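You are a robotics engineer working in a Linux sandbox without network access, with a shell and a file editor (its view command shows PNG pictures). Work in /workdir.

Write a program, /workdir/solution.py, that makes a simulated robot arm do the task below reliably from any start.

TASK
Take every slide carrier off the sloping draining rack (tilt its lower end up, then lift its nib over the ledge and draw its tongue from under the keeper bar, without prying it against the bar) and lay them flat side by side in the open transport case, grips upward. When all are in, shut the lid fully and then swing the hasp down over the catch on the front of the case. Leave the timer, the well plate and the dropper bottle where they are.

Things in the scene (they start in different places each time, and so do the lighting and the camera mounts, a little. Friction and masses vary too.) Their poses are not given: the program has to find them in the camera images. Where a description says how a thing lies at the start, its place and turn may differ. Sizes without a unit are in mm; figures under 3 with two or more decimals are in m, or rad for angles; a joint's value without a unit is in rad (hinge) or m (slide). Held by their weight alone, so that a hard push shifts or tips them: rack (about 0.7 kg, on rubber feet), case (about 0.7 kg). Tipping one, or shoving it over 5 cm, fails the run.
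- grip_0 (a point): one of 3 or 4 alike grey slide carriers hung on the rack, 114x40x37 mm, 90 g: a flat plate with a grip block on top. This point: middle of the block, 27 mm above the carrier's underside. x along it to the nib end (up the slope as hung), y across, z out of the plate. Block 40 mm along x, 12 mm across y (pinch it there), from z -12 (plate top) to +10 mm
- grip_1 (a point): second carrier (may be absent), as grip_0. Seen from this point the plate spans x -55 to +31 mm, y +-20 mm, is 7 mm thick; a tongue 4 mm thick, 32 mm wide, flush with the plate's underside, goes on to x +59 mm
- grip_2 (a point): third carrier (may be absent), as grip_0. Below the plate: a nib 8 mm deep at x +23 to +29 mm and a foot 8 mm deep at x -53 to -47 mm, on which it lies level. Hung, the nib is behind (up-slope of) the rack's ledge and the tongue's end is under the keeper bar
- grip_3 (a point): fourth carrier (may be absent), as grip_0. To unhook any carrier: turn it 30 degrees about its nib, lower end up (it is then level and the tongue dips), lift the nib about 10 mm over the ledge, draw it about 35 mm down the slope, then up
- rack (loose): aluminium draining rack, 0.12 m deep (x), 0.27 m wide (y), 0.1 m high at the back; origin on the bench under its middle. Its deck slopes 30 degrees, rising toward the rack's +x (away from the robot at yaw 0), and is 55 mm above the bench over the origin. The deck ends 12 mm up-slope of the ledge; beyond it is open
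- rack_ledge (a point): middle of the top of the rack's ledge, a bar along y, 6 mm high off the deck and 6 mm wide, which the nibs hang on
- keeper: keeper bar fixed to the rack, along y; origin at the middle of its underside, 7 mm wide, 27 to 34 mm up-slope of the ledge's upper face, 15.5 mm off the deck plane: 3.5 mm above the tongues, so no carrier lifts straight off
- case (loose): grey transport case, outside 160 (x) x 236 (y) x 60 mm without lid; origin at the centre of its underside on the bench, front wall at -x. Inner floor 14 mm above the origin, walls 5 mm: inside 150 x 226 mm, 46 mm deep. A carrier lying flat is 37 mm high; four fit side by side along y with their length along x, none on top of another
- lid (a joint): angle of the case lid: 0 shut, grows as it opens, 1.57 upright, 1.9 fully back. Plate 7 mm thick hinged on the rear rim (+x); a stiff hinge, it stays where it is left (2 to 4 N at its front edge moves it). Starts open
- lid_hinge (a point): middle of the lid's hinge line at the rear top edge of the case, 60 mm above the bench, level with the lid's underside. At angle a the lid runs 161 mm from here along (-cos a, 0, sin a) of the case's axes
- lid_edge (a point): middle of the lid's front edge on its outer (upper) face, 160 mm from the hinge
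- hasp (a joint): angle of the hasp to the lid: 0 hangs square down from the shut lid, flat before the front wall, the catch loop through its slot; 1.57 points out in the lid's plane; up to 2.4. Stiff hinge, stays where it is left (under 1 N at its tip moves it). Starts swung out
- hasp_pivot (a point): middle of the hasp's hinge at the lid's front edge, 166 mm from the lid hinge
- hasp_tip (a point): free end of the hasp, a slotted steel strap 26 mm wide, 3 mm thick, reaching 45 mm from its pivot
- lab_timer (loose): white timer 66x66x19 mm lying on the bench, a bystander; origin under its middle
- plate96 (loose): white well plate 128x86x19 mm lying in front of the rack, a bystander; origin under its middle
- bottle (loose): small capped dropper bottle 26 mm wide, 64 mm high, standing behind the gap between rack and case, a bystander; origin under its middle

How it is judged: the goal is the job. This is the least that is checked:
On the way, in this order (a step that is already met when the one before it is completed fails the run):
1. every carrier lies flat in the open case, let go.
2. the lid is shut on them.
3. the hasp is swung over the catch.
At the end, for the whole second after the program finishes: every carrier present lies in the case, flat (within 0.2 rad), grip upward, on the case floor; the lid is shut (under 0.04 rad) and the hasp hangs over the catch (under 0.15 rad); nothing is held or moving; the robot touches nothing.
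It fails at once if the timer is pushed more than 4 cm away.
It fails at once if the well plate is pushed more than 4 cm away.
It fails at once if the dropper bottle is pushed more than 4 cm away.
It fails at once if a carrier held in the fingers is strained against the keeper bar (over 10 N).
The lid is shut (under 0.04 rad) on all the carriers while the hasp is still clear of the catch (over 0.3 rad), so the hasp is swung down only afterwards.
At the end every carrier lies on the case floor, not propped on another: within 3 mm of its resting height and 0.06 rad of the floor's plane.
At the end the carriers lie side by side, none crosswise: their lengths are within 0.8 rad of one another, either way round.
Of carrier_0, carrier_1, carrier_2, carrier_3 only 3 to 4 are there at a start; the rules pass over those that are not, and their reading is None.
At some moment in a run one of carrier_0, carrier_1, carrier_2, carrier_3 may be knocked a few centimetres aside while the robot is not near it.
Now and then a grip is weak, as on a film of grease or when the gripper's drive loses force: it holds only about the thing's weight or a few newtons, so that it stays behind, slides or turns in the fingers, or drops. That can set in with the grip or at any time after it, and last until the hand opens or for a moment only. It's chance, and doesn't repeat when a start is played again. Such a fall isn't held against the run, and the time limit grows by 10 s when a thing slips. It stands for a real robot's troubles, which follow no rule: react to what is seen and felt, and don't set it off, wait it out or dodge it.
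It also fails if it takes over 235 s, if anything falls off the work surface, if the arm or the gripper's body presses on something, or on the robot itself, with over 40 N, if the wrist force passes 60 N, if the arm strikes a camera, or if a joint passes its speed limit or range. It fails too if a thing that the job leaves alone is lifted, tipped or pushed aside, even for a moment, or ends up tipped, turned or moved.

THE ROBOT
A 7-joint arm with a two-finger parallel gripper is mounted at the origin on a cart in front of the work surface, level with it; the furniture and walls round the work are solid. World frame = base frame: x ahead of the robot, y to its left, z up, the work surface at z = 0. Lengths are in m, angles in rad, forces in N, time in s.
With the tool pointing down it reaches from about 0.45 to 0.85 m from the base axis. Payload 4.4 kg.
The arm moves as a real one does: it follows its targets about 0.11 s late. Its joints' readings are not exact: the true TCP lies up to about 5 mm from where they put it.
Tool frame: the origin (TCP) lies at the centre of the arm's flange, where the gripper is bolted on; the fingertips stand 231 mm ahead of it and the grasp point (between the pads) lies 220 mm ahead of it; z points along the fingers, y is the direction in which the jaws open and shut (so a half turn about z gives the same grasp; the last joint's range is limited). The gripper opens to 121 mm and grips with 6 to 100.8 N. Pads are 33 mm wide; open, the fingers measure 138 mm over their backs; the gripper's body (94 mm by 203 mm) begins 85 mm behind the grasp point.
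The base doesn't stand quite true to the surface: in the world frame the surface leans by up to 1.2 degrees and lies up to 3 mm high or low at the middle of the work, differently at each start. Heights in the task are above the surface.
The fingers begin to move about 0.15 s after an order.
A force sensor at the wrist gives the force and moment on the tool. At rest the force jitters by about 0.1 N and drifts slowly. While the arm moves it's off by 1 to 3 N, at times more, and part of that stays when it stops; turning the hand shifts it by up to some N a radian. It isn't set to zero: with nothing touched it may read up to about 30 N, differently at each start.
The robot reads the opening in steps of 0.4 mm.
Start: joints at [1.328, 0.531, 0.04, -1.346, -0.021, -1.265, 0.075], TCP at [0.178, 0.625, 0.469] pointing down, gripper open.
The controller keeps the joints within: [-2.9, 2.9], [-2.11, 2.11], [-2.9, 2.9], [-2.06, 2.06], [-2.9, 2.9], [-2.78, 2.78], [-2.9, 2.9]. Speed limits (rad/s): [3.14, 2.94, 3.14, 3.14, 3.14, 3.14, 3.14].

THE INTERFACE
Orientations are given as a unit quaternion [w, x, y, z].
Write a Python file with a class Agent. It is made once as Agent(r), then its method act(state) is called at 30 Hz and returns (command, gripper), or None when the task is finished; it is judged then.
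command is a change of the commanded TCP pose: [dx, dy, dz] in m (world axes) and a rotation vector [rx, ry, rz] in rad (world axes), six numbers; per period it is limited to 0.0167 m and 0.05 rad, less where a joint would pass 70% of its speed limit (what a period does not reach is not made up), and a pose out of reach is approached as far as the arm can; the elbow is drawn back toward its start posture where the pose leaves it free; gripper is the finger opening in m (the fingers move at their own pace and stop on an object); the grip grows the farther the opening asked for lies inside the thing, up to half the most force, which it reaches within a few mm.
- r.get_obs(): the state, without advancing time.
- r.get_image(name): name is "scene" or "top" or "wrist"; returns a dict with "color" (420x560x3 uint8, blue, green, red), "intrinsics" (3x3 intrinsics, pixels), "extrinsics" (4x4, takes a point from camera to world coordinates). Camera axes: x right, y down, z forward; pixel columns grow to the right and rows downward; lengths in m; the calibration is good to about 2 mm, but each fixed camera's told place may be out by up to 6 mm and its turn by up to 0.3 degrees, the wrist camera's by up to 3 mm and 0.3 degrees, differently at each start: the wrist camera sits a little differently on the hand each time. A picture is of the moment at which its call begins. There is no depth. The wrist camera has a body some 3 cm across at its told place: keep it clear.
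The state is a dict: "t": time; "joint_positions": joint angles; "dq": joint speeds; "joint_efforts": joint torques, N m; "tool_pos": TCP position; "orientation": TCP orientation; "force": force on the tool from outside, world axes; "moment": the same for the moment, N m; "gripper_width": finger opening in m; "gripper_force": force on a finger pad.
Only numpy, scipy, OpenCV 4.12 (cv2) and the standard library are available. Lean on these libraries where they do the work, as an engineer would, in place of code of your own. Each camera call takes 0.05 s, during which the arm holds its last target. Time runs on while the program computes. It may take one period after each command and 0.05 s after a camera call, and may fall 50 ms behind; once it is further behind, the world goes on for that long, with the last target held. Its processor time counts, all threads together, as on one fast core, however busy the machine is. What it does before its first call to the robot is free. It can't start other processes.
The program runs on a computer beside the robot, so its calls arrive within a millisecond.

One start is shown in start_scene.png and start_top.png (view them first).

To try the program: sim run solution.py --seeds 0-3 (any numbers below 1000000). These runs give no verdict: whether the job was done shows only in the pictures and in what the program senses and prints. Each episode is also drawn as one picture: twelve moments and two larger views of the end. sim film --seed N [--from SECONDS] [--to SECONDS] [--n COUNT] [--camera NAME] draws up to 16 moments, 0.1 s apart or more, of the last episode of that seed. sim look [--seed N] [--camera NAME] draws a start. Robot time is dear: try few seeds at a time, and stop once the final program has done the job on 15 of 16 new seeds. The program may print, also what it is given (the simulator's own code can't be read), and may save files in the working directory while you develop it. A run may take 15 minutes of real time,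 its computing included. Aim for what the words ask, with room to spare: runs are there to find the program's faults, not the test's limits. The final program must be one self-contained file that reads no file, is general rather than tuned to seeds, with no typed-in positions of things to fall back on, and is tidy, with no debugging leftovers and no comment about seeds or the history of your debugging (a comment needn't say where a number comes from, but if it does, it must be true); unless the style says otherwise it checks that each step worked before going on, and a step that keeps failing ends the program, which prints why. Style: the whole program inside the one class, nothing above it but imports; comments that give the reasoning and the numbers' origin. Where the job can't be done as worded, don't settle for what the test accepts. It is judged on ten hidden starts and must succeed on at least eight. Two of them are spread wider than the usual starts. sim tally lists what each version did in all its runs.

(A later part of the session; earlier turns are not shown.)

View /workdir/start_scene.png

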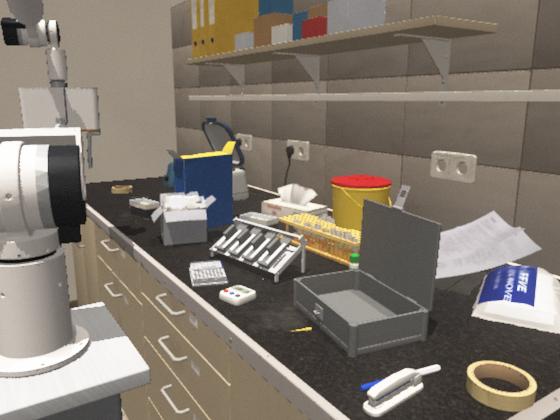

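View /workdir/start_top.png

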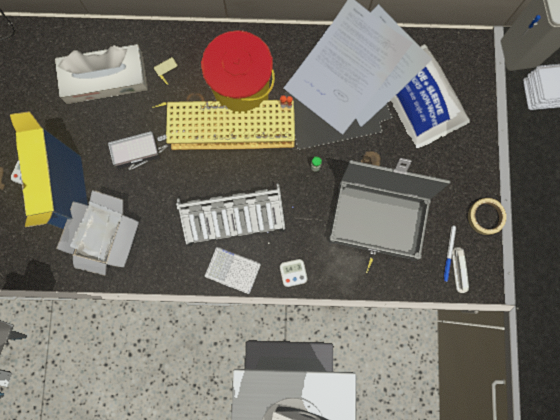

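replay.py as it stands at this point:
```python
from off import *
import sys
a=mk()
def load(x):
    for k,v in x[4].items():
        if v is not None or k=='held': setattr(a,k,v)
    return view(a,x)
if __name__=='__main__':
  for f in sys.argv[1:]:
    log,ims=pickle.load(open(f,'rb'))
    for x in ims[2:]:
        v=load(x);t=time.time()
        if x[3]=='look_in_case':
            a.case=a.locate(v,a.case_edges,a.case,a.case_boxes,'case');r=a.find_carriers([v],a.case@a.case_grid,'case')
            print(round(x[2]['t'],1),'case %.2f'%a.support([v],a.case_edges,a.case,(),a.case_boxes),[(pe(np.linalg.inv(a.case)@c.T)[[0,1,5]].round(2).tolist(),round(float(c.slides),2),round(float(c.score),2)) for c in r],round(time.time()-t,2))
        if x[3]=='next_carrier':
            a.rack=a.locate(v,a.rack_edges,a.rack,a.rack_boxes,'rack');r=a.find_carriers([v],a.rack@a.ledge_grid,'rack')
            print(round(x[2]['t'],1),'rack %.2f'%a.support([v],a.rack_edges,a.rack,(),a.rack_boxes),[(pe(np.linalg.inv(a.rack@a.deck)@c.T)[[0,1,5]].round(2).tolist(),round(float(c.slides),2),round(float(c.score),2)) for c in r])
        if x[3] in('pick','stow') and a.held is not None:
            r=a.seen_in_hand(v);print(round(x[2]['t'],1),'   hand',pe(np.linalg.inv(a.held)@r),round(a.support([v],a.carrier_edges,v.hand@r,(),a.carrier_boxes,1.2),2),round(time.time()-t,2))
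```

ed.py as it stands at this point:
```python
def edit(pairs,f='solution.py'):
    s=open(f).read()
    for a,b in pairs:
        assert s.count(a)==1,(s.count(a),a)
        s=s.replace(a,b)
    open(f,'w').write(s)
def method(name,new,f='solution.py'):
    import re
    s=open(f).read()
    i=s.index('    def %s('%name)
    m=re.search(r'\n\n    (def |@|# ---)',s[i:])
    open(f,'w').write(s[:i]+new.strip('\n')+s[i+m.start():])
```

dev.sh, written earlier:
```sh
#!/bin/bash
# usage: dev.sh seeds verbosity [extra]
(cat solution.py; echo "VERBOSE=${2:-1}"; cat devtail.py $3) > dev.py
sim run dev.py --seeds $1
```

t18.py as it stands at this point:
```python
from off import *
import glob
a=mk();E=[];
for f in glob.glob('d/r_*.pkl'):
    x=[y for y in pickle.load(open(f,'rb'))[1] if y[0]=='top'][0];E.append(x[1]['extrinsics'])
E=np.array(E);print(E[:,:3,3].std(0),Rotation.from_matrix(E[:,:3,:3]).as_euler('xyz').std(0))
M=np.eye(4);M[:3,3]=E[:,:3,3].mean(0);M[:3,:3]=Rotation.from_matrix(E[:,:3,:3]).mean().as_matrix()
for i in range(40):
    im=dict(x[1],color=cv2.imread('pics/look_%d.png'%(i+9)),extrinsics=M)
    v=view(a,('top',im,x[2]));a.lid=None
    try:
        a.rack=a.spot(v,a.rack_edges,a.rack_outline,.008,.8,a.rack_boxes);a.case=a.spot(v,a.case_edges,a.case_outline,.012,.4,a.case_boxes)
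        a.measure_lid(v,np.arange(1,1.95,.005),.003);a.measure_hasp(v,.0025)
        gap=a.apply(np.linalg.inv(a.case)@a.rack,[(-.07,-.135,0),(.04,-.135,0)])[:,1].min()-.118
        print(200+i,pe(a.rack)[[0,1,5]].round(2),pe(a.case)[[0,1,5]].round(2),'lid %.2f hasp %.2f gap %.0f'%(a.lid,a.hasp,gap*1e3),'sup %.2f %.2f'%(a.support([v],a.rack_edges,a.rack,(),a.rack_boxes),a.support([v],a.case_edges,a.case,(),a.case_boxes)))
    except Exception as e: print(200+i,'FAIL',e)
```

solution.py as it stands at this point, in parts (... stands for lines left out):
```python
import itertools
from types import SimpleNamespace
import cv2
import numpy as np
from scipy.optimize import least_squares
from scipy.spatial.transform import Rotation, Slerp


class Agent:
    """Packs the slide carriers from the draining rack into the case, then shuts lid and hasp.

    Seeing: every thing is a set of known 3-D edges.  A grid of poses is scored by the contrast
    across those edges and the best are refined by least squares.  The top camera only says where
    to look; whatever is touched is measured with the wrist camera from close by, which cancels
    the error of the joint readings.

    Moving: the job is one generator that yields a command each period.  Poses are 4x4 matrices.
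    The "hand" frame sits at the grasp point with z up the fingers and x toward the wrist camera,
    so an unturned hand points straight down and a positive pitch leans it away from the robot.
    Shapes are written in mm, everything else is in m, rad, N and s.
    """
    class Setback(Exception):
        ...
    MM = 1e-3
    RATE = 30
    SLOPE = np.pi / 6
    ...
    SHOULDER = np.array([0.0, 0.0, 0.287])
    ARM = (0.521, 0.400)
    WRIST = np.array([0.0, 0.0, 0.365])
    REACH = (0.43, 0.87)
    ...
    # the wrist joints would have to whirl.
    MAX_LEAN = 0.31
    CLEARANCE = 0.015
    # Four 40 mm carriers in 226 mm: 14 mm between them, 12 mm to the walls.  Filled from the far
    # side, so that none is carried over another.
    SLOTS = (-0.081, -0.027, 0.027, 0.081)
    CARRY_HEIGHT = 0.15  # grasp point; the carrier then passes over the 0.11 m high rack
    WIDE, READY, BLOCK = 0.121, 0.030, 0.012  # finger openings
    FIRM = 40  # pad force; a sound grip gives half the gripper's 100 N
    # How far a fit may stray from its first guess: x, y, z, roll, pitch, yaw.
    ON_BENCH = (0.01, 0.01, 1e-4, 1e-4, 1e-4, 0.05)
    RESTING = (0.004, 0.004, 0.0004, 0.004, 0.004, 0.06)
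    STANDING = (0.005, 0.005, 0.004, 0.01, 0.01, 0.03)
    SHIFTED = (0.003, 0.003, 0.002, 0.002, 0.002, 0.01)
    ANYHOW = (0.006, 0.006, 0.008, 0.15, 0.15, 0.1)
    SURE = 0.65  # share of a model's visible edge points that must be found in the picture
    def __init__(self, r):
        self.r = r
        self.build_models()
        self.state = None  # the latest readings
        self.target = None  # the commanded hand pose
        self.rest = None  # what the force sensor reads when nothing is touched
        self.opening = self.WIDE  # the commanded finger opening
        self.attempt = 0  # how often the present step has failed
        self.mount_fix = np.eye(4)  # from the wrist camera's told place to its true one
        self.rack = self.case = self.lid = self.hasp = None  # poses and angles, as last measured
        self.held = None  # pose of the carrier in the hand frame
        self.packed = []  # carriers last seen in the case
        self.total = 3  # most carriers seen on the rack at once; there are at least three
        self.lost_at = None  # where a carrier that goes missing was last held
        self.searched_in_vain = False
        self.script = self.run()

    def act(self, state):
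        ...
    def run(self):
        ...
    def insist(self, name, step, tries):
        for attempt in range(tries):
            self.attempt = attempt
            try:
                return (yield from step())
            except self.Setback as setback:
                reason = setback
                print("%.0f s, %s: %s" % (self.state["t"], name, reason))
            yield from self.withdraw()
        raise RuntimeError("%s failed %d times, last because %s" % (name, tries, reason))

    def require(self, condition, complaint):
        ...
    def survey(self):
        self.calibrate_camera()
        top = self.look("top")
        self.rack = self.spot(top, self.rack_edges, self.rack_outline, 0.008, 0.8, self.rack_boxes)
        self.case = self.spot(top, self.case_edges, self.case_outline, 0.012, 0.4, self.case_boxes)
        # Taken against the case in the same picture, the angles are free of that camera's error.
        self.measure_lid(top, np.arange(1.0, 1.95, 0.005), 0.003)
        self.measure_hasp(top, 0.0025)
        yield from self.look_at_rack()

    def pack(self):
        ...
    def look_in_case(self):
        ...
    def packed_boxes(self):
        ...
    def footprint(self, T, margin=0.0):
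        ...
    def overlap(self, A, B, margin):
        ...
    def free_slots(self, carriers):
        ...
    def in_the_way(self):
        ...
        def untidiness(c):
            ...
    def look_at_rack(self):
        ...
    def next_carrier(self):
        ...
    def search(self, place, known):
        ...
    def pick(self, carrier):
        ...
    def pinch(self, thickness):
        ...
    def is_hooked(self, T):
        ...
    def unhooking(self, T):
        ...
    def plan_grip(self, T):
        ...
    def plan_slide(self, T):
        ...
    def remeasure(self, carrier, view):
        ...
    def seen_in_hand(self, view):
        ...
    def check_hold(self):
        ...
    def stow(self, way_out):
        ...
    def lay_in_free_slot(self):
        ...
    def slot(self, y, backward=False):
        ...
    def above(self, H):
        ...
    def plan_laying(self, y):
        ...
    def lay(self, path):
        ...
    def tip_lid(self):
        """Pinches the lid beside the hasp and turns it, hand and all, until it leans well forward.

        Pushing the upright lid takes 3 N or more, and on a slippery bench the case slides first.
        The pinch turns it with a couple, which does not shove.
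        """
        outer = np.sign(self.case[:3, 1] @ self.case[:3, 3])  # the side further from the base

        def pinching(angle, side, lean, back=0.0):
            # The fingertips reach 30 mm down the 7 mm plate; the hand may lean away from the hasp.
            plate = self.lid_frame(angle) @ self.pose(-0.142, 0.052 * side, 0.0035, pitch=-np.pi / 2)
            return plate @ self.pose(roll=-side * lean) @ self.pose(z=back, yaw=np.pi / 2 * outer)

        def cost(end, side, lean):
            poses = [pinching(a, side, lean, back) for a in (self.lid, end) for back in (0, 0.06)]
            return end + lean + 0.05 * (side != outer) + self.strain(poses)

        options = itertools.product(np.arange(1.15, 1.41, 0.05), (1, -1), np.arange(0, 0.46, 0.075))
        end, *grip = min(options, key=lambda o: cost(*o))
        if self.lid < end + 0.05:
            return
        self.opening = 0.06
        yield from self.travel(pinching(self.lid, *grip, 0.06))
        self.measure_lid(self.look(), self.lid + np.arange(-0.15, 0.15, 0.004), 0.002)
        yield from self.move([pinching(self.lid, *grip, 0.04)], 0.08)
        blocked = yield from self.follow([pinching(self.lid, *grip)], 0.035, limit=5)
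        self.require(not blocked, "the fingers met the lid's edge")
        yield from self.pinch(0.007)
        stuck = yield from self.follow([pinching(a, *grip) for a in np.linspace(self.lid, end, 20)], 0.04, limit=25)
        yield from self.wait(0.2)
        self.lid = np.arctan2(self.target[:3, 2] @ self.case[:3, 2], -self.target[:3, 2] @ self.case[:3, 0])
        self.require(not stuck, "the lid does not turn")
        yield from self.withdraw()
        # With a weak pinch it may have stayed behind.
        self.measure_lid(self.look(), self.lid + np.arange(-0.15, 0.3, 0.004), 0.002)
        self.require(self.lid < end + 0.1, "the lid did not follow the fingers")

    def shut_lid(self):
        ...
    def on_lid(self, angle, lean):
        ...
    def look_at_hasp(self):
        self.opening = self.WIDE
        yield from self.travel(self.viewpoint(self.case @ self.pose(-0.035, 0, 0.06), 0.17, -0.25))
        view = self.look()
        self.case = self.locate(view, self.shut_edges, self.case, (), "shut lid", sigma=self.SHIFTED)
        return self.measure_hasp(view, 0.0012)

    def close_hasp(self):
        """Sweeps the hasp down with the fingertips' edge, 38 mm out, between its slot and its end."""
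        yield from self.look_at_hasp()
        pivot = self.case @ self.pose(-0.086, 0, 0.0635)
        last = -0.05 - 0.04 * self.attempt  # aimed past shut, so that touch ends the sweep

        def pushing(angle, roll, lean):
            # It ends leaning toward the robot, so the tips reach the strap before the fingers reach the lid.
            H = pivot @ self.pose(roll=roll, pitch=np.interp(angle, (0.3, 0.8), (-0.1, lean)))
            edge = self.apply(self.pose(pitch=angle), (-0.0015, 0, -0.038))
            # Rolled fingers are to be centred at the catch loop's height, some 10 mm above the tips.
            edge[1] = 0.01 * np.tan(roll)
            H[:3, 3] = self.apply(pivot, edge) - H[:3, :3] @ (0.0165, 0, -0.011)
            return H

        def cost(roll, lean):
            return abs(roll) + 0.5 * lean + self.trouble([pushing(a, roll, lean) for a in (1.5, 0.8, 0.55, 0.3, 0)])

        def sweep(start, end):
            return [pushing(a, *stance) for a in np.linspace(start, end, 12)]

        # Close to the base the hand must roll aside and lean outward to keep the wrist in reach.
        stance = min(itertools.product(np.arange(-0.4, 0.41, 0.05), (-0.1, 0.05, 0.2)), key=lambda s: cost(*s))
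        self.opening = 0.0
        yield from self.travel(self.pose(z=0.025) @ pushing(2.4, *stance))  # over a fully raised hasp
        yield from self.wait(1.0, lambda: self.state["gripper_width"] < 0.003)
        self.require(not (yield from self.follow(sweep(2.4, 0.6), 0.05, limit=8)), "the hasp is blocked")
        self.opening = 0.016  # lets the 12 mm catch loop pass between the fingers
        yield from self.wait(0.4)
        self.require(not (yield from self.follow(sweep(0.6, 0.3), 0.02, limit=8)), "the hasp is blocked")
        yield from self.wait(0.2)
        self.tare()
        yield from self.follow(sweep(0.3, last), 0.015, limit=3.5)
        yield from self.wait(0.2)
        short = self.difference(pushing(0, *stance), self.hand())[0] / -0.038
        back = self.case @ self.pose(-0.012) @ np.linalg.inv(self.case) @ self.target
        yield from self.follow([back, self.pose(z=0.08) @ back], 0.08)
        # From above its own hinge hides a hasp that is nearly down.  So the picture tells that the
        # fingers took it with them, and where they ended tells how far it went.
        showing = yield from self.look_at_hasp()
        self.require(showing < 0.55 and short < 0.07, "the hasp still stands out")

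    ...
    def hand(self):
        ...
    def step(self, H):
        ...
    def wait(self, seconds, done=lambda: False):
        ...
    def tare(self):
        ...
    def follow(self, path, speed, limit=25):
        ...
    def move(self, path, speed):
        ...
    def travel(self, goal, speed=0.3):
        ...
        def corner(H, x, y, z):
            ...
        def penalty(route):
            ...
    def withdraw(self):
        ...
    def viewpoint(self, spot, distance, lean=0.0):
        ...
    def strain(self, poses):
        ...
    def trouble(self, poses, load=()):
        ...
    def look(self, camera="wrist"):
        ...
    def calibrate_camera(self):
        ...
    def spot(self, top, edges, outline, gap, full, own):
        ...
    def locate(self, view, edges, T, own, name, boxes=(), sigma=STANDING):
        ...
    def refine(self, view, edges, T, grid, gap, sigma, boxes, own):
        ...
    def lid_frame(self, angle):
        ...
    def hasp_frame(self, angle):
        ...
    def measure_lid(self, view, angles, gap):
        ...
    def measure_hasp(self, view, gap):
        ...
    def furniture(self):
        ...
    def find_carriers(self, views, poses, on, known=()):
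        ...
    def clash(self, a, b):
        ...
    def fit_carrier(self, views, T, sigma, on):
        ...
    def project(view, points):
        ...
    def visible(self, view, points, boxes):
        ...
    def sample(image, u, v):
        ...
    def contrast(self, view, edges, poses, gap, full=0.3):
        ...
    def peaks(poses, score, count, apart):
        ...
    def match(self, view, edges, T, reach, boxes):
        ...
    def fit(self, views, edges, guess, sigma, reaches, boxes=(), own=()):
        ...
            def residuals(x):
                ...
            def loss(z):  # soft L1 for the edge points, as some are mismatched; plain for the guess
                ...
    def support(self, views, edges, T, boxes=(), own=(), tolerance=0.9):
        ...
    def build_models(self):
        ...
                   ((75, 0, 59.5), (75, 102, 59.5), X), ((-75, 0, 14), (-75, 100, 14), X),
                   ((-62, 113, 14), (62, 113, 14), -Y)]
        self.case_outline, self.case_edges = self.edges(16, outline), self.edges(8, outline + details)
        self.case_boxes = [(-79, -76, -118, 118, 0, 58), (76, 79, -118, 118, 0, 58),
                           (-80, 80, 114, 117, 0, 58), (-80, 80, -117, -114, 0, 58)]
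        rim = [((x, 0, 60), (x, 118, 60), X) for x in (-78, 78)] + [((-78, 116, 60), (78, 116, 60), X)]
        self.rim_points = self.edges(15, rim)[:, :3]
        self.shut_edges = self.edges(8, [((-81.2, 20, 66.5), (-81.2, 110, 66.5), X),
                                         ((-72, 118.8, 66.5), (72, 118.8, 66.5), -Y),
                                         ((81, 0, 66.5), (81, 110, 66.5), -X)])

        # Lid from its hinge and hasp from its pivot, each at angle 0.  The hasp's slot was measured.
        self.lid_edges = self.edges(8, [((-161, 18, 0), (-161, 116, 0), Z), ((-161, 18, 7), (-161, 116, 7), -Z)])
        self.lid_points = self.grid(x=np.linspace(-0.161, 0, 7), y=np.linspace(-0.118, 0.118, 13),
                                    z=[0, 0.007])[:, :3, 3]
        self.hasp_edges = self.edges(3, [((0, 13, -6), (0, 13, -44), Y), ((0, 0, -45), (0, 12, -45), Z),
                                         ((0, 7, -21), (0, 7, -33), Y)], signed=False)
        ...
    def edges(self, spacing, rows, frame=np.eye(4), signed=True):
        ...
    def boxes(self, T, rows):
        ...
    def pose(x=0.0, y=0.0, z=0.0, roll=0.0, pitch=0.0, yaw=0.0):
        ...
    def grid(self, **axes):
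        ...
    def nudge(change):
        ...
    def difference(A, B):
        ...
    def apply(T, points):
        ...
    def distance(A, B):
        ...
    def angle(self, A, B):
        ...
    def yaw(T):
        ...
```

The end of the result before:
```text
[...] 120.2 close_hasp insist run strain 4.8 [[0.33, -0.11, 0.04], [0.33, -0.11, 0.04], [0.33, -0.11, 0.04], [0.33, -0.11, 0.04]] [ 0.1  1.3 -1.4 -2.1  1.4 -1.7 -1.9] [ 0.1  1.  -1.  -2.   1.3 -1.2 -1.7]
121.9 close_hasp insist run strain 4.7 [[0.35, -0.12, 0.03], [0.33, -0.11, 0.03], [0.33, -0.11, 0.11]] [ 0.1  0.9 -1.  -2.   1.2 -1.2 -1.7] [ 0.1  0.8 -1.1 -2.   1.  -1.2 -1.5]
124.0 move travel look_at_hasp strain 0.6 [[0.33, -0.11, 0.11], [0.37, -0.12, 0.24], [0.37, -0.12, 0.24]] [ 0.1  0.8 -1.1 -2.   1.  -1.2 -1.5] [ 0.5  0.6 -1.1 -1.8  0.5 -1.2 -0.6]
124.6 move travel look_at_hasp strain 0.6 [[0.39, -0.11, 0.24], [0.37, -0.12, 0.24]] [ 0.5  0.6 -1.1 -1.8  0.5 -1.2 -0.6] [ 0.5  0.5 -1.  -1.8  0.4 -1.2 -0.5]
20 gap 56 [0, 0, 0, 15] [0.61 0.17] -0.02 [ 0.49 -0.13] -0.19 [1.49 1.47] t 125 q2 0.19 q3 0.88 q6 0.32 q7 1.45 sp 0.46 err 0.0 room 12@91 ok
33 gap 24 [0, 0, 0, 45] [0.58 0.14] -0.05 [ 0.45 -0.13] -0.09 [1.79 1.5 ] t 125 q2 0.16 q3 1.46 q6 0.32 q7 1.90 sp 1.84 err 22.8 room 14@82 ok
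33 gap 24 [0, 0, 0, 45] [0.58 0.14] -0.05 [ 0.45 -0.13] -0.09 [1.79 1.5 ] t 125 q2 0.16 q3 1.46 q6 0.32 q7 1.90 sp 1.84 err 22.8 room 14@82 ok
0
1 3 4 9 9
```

```bash
cd /workdir && cat >> far.py <<'E'
    def plan_slide(s,T):
        r=super().plan_slide(T)
        if r: s.say('slide',r)
        return r
    def look_in_case(s):
        r=yield from super().look_in_case();s.say('   case',pe(s.case));return r
E
./dev.sh 203,209,211,234 1 far.py | grep -v "found rack"
```

```text
seed 203: ran (121.33 s, 5.95 s of it while the program computed)
  peaks (forces smoothed over 0.04 s; joint_speed as a share of its limit): {'wrist_N': 19.87, 'joint_speed': 0.34}
  printed:
    0.1 lid 0.000 -> 1.520
    0.1 hasp 2.01 shows 0.93 case [ 450.773 -156.199    0.007   -0.      -0.      -0.018]
    3.8 rack [551.958 124.978   0.239  -0.007   0.006  -0.081] case [ 450.773 -156.199    0.007   -0.      -0.      -0.018] lid 1.52 hasp 2.01
    6.1 found case 
    6.1    case [ 448.072 -163.598    4.033   -0.002    0.005   -0.023]
    8.7 slide 0.03
    23.5 lay [-12.571 -81.346  46.907  -0.     -0.075   0.   ] trouble 0.00 held [ 5.774  0.323 -4.74   0.001 -0.225 -0.005]
    31.0 found case [ -8.381 -80.999  -0.007] 1.00 1.34
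    31.0    case [ 447.967 -163.63     4.206   -0.003    0.007   -0.023]
    33.5 slide 0.03
    47.6 lay [-12.797 -27.324  46.005  -0.     -0.075   0.   ] trouble 0.00 held [ 5.596  0.302 -4.094  0.001 -0.175 -0.005]
    55.0 found case [ -8.376 -81.085  -0.007] 1.00 1.38 | [ -8.967 -27.08   -0.009] 1.00 1.41
    55.0    case [ 448.02  -163.593    4.006   -0.005    0.005   -0.023]
    57.6 slide 0.03
    73.6 lay [-12.74   26.814  47.329  -0.     -0.075   0.   ] trouble 0.00 held [ 6.152  0.168 -4.969  0.001 -0.248 -0.004]
    81.1 found case [-10.552 -81.061  -0.008] 0.91 1.25 | [ -9.56  -27.092  -0.009] 0.93 1.29 | [-8.681 27.089  0.002] 0.90 1.30
    81.1    case [ 448.237 -163.247    4.128   -0.004    0.005   -0.024]
    86.9 found loose 
    91.2 lid 1.520 -> 1.460
    94.0   follow tip_lid lim 5  peak [-0.1  0.6  0.3] left 0.5 grip 60.1 0.0
    94.0 pinch at [ 67.671 -52.211 201.956   0.11   -0.001  -1.571]
    95.4   follow tip_lid lim 25  peak [ 1.1 -0.7 -8. ] left 1.2 grip 6.8 50.2
    97.0 lid 1.400 -> 1.404
    109.0 hasp 0.55 shows 0.61 case [ 447.502 -163.752    4.815   -0.005    0.005   -0.027]
    119.8 hasp 0.55 shows 0.15 case [ 448.134 -162.918    5.227   -0.005    0.004   -0.028]
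    Done: 3 carriers packed, lid shut, hasp over the catch.
    d/r_317367.pkl t=119.8
seed 209: ran (154.73 s, 4.98 s of it while the program computed)
  peaks (forces smoothed over 0.04 s; joint_speed as a share of its limit): {'wrist_N': 22.89, 'joint_speed': 0.39}
  printed:
    0.1 lid 0.000 -> 1.652
    0.1 hasp 1.89 shows 0.82 case [ 436.717 -176.506    0.005    0.       0.       0.074]
    3.1 rack [552.981 159.396   0.188  -0.007   0.022  -0.14 ] case [ 436.717 -176.506    0.005    0.       0.       0.074] lid 1.65 hasp 1.89
    6.4 found case 
    6.4    case [ 435.477 -169.452    4.239    0.003    0.014    0.076]
    25.6 lay [-13.372 -81.086  46.739  -0.      0.      0.   ] trouble 0.00 held [ 6.509  0.072 -4.408  0.001 -0.223 -0.003]
    33.4 found case [ -8.465 -80.396  -0.002] 1.00 1.42
    33.4    case [ 434.98  -169.825    4.314    0.002    0.018    0.076]
    49.9 lay [-13.259 -27.113  46.001  -0.      0.     -0.   ] trouble 0.00 held [ 6.046  0.097 -4.013  0.001 -0.174 -0.003]
    57.1 found case [ -8.798 -80.39   -0.002] 1.00 1.46 | [ -9.566 -26.498   0.001] 1.00 1.47
    57.1    case [ 435.141 -169.688    4.328    0.002    0.019    0.076]
    73.1 lay [-13.073  26.85   45.62    0.      0.     -0.   ] trouble 0.00 held [ 5.705  0.119 -3.812  0.001 -0.15  -0.006]
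    80.3 found case [ -8.741 -80.362  -0.003] 1.00 1.41 | [ -9.528 -26.505   0.   ] 1.00 1.45 | [-9.386 27.647 -0.001] 1.00 1.38
    80.3    case [ 435.132 -169.653    4.414    0.001    0.021    0.076]
    95.6 lay [-12.824  80.887  45.264  -0.      0.      0.   ] trouble 0.00 held [ 5.32   0.088 -3.627  0.001 -0.125 -0.005]
    103.1 found case [ -8.501 -80.396  -0.003] 1.00 1.44 | [ -9.533 -26.463  -0.001] 1.00 1.43 | [-9.159 27.717 -0.001] 1.00 1.45 | [-9.003 81.817  0.006] 1.00 1.47
    103.1    case [ 435.225 -169.433    4.363    0.004    0.019    0.076]
    109.9 lid 1.652 -> 1.582
    112.7   follow tip_lid lim 5  peak [ 0.2  0.6 -1.1] left 0.4 grip 60.1 0.0
    112.7 pinch at [ 85.12  -52.16  202.332  -0.013   0.224  -1.574]
    115.4   follow tip_lid lim 25  peak [0.4 0.8 9.4] left 0.9 grip 6.8 50.3
    117.0 lid 1.150 -> 1.154
    128.3 hasp 1.49 shows 0.28 case [ 441.091 -169.923    5.565    0.004    0.019    0.069]
    139.3 hasp 0.73 shows 0.14 case [ 433.543 -170.143    5.654    0.004    0.019    0.071]
    139 s, closing the hasp: the hasp still stands out
    141.7 hasp 0.75 shows 0.14 case [ 433.486 -170.411    5.569    0.004    0.019    0.069]
    153.2 hasp 0.73 shows 0.14 case [ 434.158 -169.914    5.816    0.004    0.019    0.074]
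    Done: 4 carriers packed, lid shut, hasp over the catch.
    d/r_349277.pkl t=153.2
seed 211: ran (114.02 s, 5.17 s of it while the program computed)
  peaks (forces smoothed over 0.04 s; joint_speed as a share of its limit): {'wrist_N': 13.79, 'joint_speed': 0.52}
  printed:
    0.1 lid 0.000 -> 1.685
    0.1 hasp 1.37 shows 0.31 case [ 560.498 -214.993   -0.003    0.      -0.       0.023]
    3.2 rack [600.78  152.459  -1.507   0.005   0.012   0.022] case [ 560.498 -214.993   -0.003    0.      -0.       0.023] lid 1.68 hasp 1.37
    6.4 found case 
    6.4    case [ 559.752 -213.628   -2.857    0.011    0.01     0.021]
    21.3 lay [-13.067 -80.878  46.222   0.      0.025  -0.   ] trouble 0.00 held [ 6.002 -0.104 -4.114 -0.001 -0.2    0.004]
    28.6 found case [ -9.027 -80.283  -0.006] 1.00 1.42
    28.6    case [ 559.464 -213.974   -2.81     0.012    0.012    0.022]
    44.3 lay [-13.169 -26.912  45.975   0.      0.025   0.   ] trouble 0.00 held [ 6.054 -0.071 -3.849 -0.001 -0.2    0.003]
    51.5 found case [ -8.916 -80.258  -0.003] 1.00 1.41 | [ -9.683 -26.76   -0.006] 1.00 1.41
    51.5    case [ 559.472 -213.945   -2.901    0.014    0.013    0.021]
    68.0 lay [-12.495  27.191  45.85    0.      0.025  -0.   ] trouble 0.00 held [ 5.273 -0.166 -3.991 -0.001 -0.175  0.006]
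    75.2 found case [ -8.873 -80.321  -0.005] 1.00 1.36 | [ -9.619 -26.771  -0.007] 1.00 1.41 | [-9.081 27.44  -0.008] 1.00 1.40
    75.2    case [ 559.47  -213.913   -2.976    0.014    0.012    0.021]
    80.8 found loose 
    FORCED REACH (0.43, np.float64(0.7450128780551248))
    84.7 lid 1.685 -> 1.681
    87.5   follow tip_lid lim 5  peak [ 0.3 -0.7 -0.4] left 0.2 grip 60.1 0.0
    87.5 pinch at [ 99.018  51.903 200.876  -0.123  -0.448  -1.518]
    90.5   follow tip_lid lim 25  peak [1.4 2.  8.7] left 0.8 grip 6.8 50.4
    92.1 lid 1.150 -> 1.148
    103.4 hasp 1.29 shows 0.95 case [ 557.296 -212.117   -2.456    0.014    0.012    0.02 ]
    112.6 hasp 0.75 shows 0.19 case [ 557.403 -211.839   -2.246    0.014    0.011    0.022]
    Done: 3 carriers packed, lid shut, hasp over the catch.
    d/r_347819.pkl t=112.6
seed 234: ran (157.52 s, 7.17 s of it while the program computed)
  peaks (forces smoothed over 0.04 s; joint_speed as a share of its limit): {'wrist_N': 21.78, 'joint_speed': 0.44}
  printed:
    0.1 lid 0.000 -> 1.452
    0.1 hasp 1.45 shows 0.24 case [ 517.712 -164.164    0.002    0.      -0.      -0.122]
    3.9 rack [624.677 110.2     2.845   0.008  -0.001  -0.101] case [ 517.712 -164.164    0.002    0.      -0.      -0.122] lid 1.45 hasp 1.45
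    6.7 found case 
    6.7    case [ 514.701 -159.657   -0.702    0.016   -0.005   -0.116]
    8.9 slide 0.045
    21.7 lay [-13.139 -80.954  46.596  -0.     -0.075  -0.   ] trouble 0.00 held [ 6.259 -0.025 -4.307 -0.001 -0.225  0.004]
    29.2 found case [ -8.431 -80.757   0.   ] 0.99 1.45
    29.2    case [ 514.561 -159.946   -0.729    0.019   -0.006   -0.116]
    31.8 slide 0.045
    46.7 lay [-11.365 -27.015  46.715   0.     -0.2    -0.   ] trouble 0.00 held [ 4.425  0.032 -4.94  -0.001 -0.198  0.005]
    53.8 found case [ -8.357 -80.713  -0.   ] 0.99 1.47 | [ -7.247 -27.228  -0.003] 0.98 1.39
    53.8    case [ 514.726 -159.659   -0.785    0.018   -0.005   -0.116]
    55.8 slide 0.045
    70.4 found case [ -8.628 -81.105  -0.001] 0.99 1.37 | [ 9.738 -1.653 -0.088] 1.00 1.39
    70.4    case [ 515.28  -160.664   -0.604    0.019   -0.005   -0.114]
    71.8 lay [-13.058  80.997  46.142  -0.     -0.075   0.   ] trouble 0.00 held [ 5.981  0.028 -4.031 -0.001 -0.201  0.005]
    79.2 found case [ -8.552 -80.717  -0.001] 1.00 1.46 | [-8.673 80.91   0.005] 1.00 1.46 | [ 9.511 -1.289 -0.084] 1.00 1.22
    79.2    case [ 515.049 -159.853   -0.794    0.02    -0.006   -0.114]
    86.7 lay [-13.311 -26.973  48.25    0.     -0.3    -0.   ] trouble 0.00 held [ 2.859 -0.049 -8.52  -0.001  0.308 -0.004]
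    94.7 found case [ -8.564 -80.722  -0.001] 0.99 1.44 | [-10.034 -28.099   0.001] 0.99 1.41 | [-8.704 80.881  0.005] 1.00 1.42
    94.7    case [ 515.572 -159.079   -0.537    0.021   -0.008   -0.115]
    97.3 slide 0.045
    113.5 lay [-13.117  27.     46.748  -0.     -0.2    -0.   ] trouble 0.00 held [ 6.268  0.022 -4.466 -0.001 -0.224  0.005]
    121.8 found case [ -8.706 -80.733  -0.002] 1.00 1.48 | [-10.093 -28.102  -0.003] 1.00 1.40 | [-8.634 27.495 -0.003] 1.00 1.34 | [-8.834 80.885  0.004] 1.00 1.42
    121.8    case [ 515.328 -159.453   -0.721    0.019   -0.006   -0.115]
    FORCED REACH (0.43, np.float64(0.5746846326560884))
    127.4 lid 1.452 -> 1.458
    130.1   follow tip_lid lim 5  peak [ 0.1 -0.2 -1.1] left 0.5 grip 60.1 0.0
    130.1 pinch at [ 67.41   51.648 201.803   0.114  -0.225  -1.597]
    131.8   follow tip_lid lim 25  peak [0.4 1.4 8.1] left 0.9 grip 6.8 50.4
    133.5 lid 1.300 -> 1.304
    144.8 hasp 1.35 shows 1.00 case [ 514.696 -159.632    0.357    0.019   -0.006   -0.114]
    156.0 hasp 0.55 shows 0.12 case [ 515.153 -159.       0.689    0.019   -0.006   -0.111]
    Done: 4 carriers packed, lid shut, hasp over the catch.
    d/r_325838.pkl t=156.0
seed 203 drawn, picture: /workdir/pics/film_44_203.png
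seed 209 drawn, picture: /workdir/pics/film_44_209.png
seed 211 drawn, picture: /workdir/pics/film_44_211.png
seed 234 drawn, picture: /workdir/pics/film_44_234.png
4 run
```

```bash
cd /workdir && cat > t22.py <<'E'
from replay import *
rows=[]
for f in ('r_317367','r_349277'):
    log,ims=pickle.load(open(f'd/{f}.pkl','rb'))
    x=[x for x in ims if x[3]=='tip_lid'][0];v=load(x);l0=a.lid;A=l0+np.arange(-0.15,0.15,0.004)
    E=a.lid_edges[a.visible(v,a.apply(a.lid_frame(a.lid),a.lid_edges[:,:3]),[])];print(f,l0,len(E),a.contrast(v,E,a.lid_frame(A),.002,.6)[::2].round(1))
    a.measure_lid(v,A,.002);P=over(a,v,[(a.lid_edges,a.lid_frame(a.lid),[])])[:640,300:1000]
    x=[x for x in ims if x[3]=='look_at_hasp'][0];v=load(x);T=a.locate(v,a.shut_edges,a.case,(),'l',sigma=a.SHIFTED)
    print(pe(a.case),pe(T),a.support([v],a.shut_edges,T),a.support([v],a.shut_edges,a.case,tolerance=3))
    rows.append(np.hstack([P,over(a,v,[(a.shut_edges,T,[])])[:640,100:1020]]))
    t0=[x for x in ims if x[3]=='tip_lid'][0][2]['t']
    print([l[0]['force'].round(1).tolist() for l in log if t0+2.7<l[0]['t']<t0+3.7][::4])
cv2.imwrite('m.png',np.vstack(rows))
E
python3 t22.py
```

View /workdir/m.png

```text
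r_317367 1.519999999999989 24 [ 0.   0.1  0.2  0.1  0.  -0.2 -0.2 -0.2 -0.2 -0.1  0.2  0.5  0.4  0.3 -0.1  0.  -0.1 -0.   0.1  0.3  0.4  0.  -0.1 -0.3 -0.3 -0.3 -0.2 -0.1 -0.   0.  -0.  -0.  -0.  -0.  -0.  -0.  -0.
 -0. ]
[ 448.237 -163.247    4.128   -0.004    0.005   -0.024] [ 447.502 -163.752    4.815   -0.005    0.005   -0.027] 0.9069767441860465 0.9069767441860465
[[-1.3, 10.6, 2.9], [-1.2, 10.5, 2.9], [-1.1, 10.4, 2.9], [-1.1, 10.7, 3.5], [1.7, 10.6, 5.8], [-1.4, 11.3, 7.2], [-1.0, 11.3, 8.0], [-0.9, 10.8, 8.5]]
r_349277 1.652499999999986 24 [ 0.1  0.1  0.   0.   0.  -0.  -0.  -0.   0.   0.2  0.2  0.2  0.  -0.   0.  -0.1 -0.1 -0.2 -0.  -0.  -0.  -0.   0.   0.1  0.1 -0.1 -0.2 -0.1 -0.  -0.  -0.  -0.  -0.  -0.1 -0.   0.   0.
  0. ]
[ 435.225 -169.433    4.363    0.004    0.019    0.076] [ 441.091 -169.923    5.565    0.004    0.019    0.069] 0.7931034482758621 0.7441860465116279
[[-2.4, -3.3, -10.3], [-2.4, -3.6, -10.2], [-2.4, -3.5, -10.1], [-2.7, -3.6, -10.3], [0.8, -3.7, -10.4], [-2.0, -3.1, -6.1], [-0.8, -3.7, -7.2], [-0.4, -3.9, -6.6]]
```

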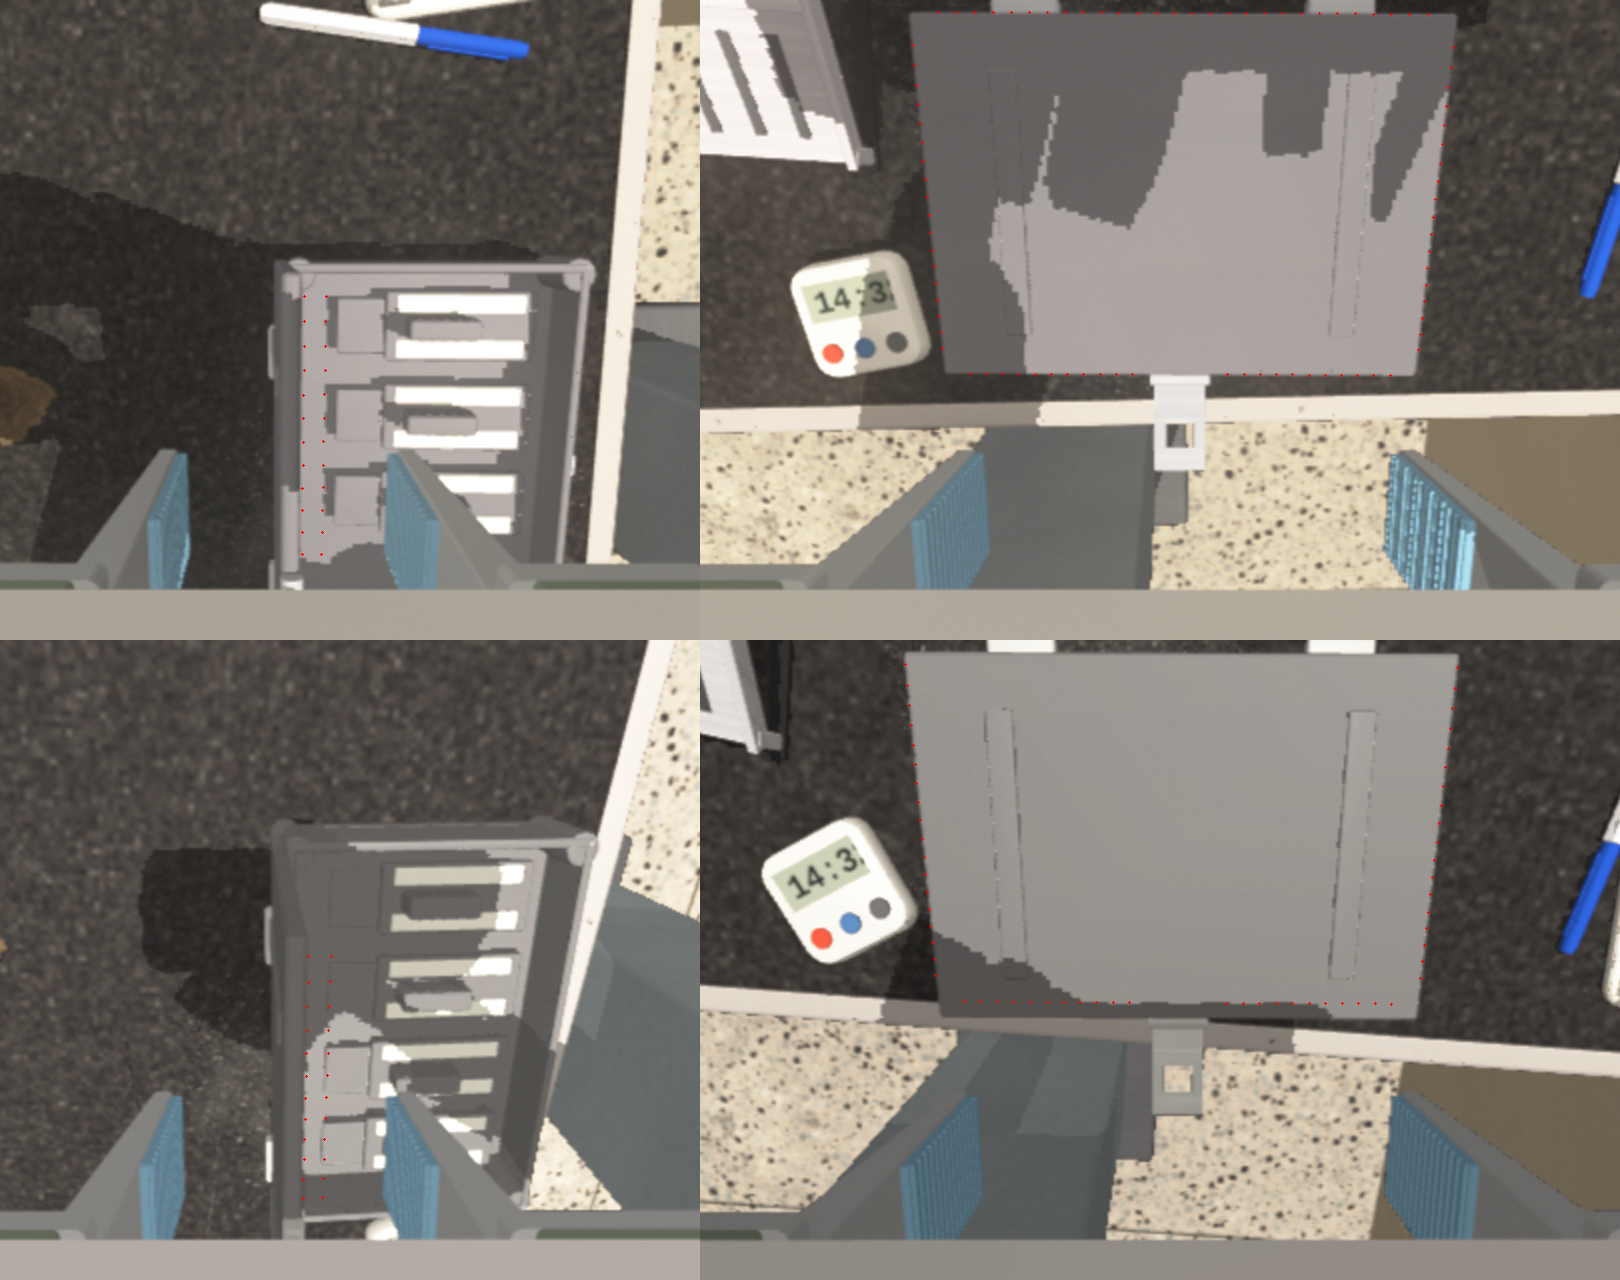

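```bash
cd /workdir && python3 - <<'E'
from ed import *
edit([
("""        self.opening = 0.06
        yield from self.travel(pinching(self.lid, *grip, 0.06))
        self.measure_lid(self.look(), self.lid + np.arange(-0.15, 0.15, 0.004), 0.002)
        yield from self.move([pinching(self.lid, *grip, 0.04)], 0.08)
        blocked = yield from self.follow([pinching(self.lid, *grip)], 0.035, limit=5)
        self.require(not blocked, "the fingers met the lid's edge")
        yield from self.pinch(0.007)
""","""        self.opening = self.WIDE  # takes in a lid that is 0.3 rad from where it was seen
        yield from self.travel(pinching(self.lid, *grip, 0.06))
        blocked = yield from self.follow([pinching(self.lid, *grip)], 0.04, limit=5)
        self.require(not blocked, "the fingers met the lid's edge")
        self.opening = self.READY
        yield from self.wait(1.5, lambda: self.state["gripper_width"] < self.READY + 0.003)
        yield from self.pinch(self.PLATE)
"""),
("""        self.lid = np.arctan2(self.target[:3, 2] @ self.case[:3, 2], -self.target[:3, 2] @ self.case[:3, 0])
        self.require(not stuck, "the lid does not turn")
        yield from self.withdraw()
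        # With a weak pinch it may have stayed behind.
        self.measure_lid(self.look(), self.lid + np.arange(-0.15, 0.3, 0.004), 0.002)
        self.require(self.lid < end + 0.1, "the lid did not follow the fingers")
""","""        # Still flat between the pads, the lid has the hand's angle.
        self.require(abs(self.state["gripper_width"] - self.PLATE) < 0.003, "the lid did not follow the fingers")
        self.lid = np.arctan2(self.target[:3, 2] @ self.case[:3, 2], -self.target[:3, 2] @ self.case[:3, 0])
        self.require(not stuck, "the lid does not turn")
        yield from self.withdraw()
"""),
("WIDE, READY, BLOCK = 0.121, 0.030, 0.012  # finger openings","WIDE, READY, BLOCK, PLATE = 0.121, 0.030, 0.012, 0.007  # finger openings; the last is the lid's thickness"),
("        self.measure_lid(top, np.arange(1.0, 1.95, 0.005), 0.003)\n","        self.measure_lid(top)\n"),
("        self.attempt = 0  # how often the present step has failed\n",""),
("        for attempt in range(tries):\n            self.attempt = attempt\n","        for _ in range(tries):\n"),
("        last = -0.05 - 0.04 * self.attempt  # aimed past shut, so that touch ends the sweep\n",""),
("""        yield from self.follow(sweep(0.3, last), 0.015, limit=3.5)
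        yield from self.wait(0.2)
        short = self.difference(pushing(0, *stance), self.hand())[0] / -0.038
""","""        yield from self.follow(sweep(0.3, -0.2), 0.015, limit=3.5)  # aimed past shut, so that touch ends it
        yield from self.wait(0.2)
        ended = self.hand()
"""),
("""        self.require(showing < 0.55 and short < 0.07""","""        short = self.difference(pushing(0, *stance), ended)[0] / -0.038
        self.require(showing < 0.55 and short < 0.07"""),
("""        pivot = self.case @ self.pose(-0.086, 0, 0.0635)

        def pushing(angle, roll, lean):
""","""
        def pushing(angle, roll, lean):
            pivot = self.hasp_frame(0)
"""),
("self.case @ self.pose(-0.035, 0, 0.06), 0.17, -0.25)","self.case @ self.pose(-0.015, 0, 0.06), 0.17, -0.25)"),
("""        self.shut_edges = self.edges(8, [((-81.2, 20, 66.5), (-81.2, 110, 66.5), X),
                                         ((-72, 118.8, 66.5), (72, 118.8, 66.5), -Y),
                                         ((81, 0, 66.5), (81, 110, 66.5), -X)])
""","""        # Behind the shut lid's front edge there may be the dark bench or the pale floor of the room.
        front = [((-81.2, 20, 66.5), (-81.2, 110, 66.5), X)]
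        others = [((-72, 118.8, 66.5), (72, 118.8, 66.5), -Y), ((81, 0, 66.5), (81, 110, 66.5), -X)]
        self.shut_edges = np.vstack([self.edges(8, front, signed=False), self.edges(8, others)])
"""),
("""    to look; whatever is touched is measured with the wrist camera from close by, which cancels
    the error of the joint readings.""","""    to look and how far the lid is open; rack, carriers and case are then measured with the wrist
    camera from close by, which cancels the error of the joint readings."""),
])
method('measure_lid','''
    def measure_lid(self, top):
        """The lid's front edge faces the light and shows as a pale band."""
        angles = np.arange(1.0, 1.95, 0.005)
        score = self.contrast(top, self.lid_edges, self.lid_frame(angles), 0.003, 0.6)
        self.require(score.max() > 0.2, "the lid's edge is not to be seen")
        self.lid = np.median(angles[(score > score.max() - 0.05) & (np.abs(angles - angles[score.argmax()]) < 0.03)])
''')
E
sed -i 's/a.measure_lid(v,np.arange(1,1.95,.005),.003)/a.measure_lid(v)/' t18.py
cat >> t18.py <<'E'
    sc=a.contrast(v,a.lid_edges,a.lid_frame(np.arange(1,1.95,.005)),.003,.6);A=np.arange(1,1.95,.005)
    u=a.project(v,a.apply(a.case,[(0.04,0,.1)]))[0].round().astype(int)
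    im=over(a,v,[(a.lid_edges[::6],a.lid_frame(a.lid),[]),(a.hasp_edges[::3],a.hasp_frame(a.hasp),[])],2)[2*u[1]-100:2*u[1]+90,2*u[0]-125:2*u[0]+125].copy()
    cv2.putText(im,'%d %.2f/%.2f h%.2f'%(200+i,sc.max(),sc[abs(A-a.lid)>.04].max(),a.hasp),(2,185),0,.5,(0,255,255),1);TILES=globals().get('TILES',[])+[im]
cv2.imwrite('m.png',np.vstack([np.hstack(TILES[k:k+8]) for k in range(0,40,8)]))
E
python3 t18.py >/dev/null; awk 'length>120{print FNR": "length}' solution.py; grep -n "attempt" solution.py; grep -n "self.held = None$" -B3 -A8 solution.py | sed -n 1,30p
```

View /workdir/m.png

```text
666-
667-    def withdraw(self):
668-        """Lets go and backs out along the fingers."""
669:        self.held = None
670-        if self.opening < self.READY:
671-            self.opening = self.READY
672-            yield from self.wait(0.5)
673-        if self.target[2, 3] < 0.25:
674-            yield from self.follow([self.target @ self.pose(z=0.06)], 0.12)
675-        self.opening = self.WIDE
676-
677-    def viewpoint(self, spot, distance, lean=0.0):
```

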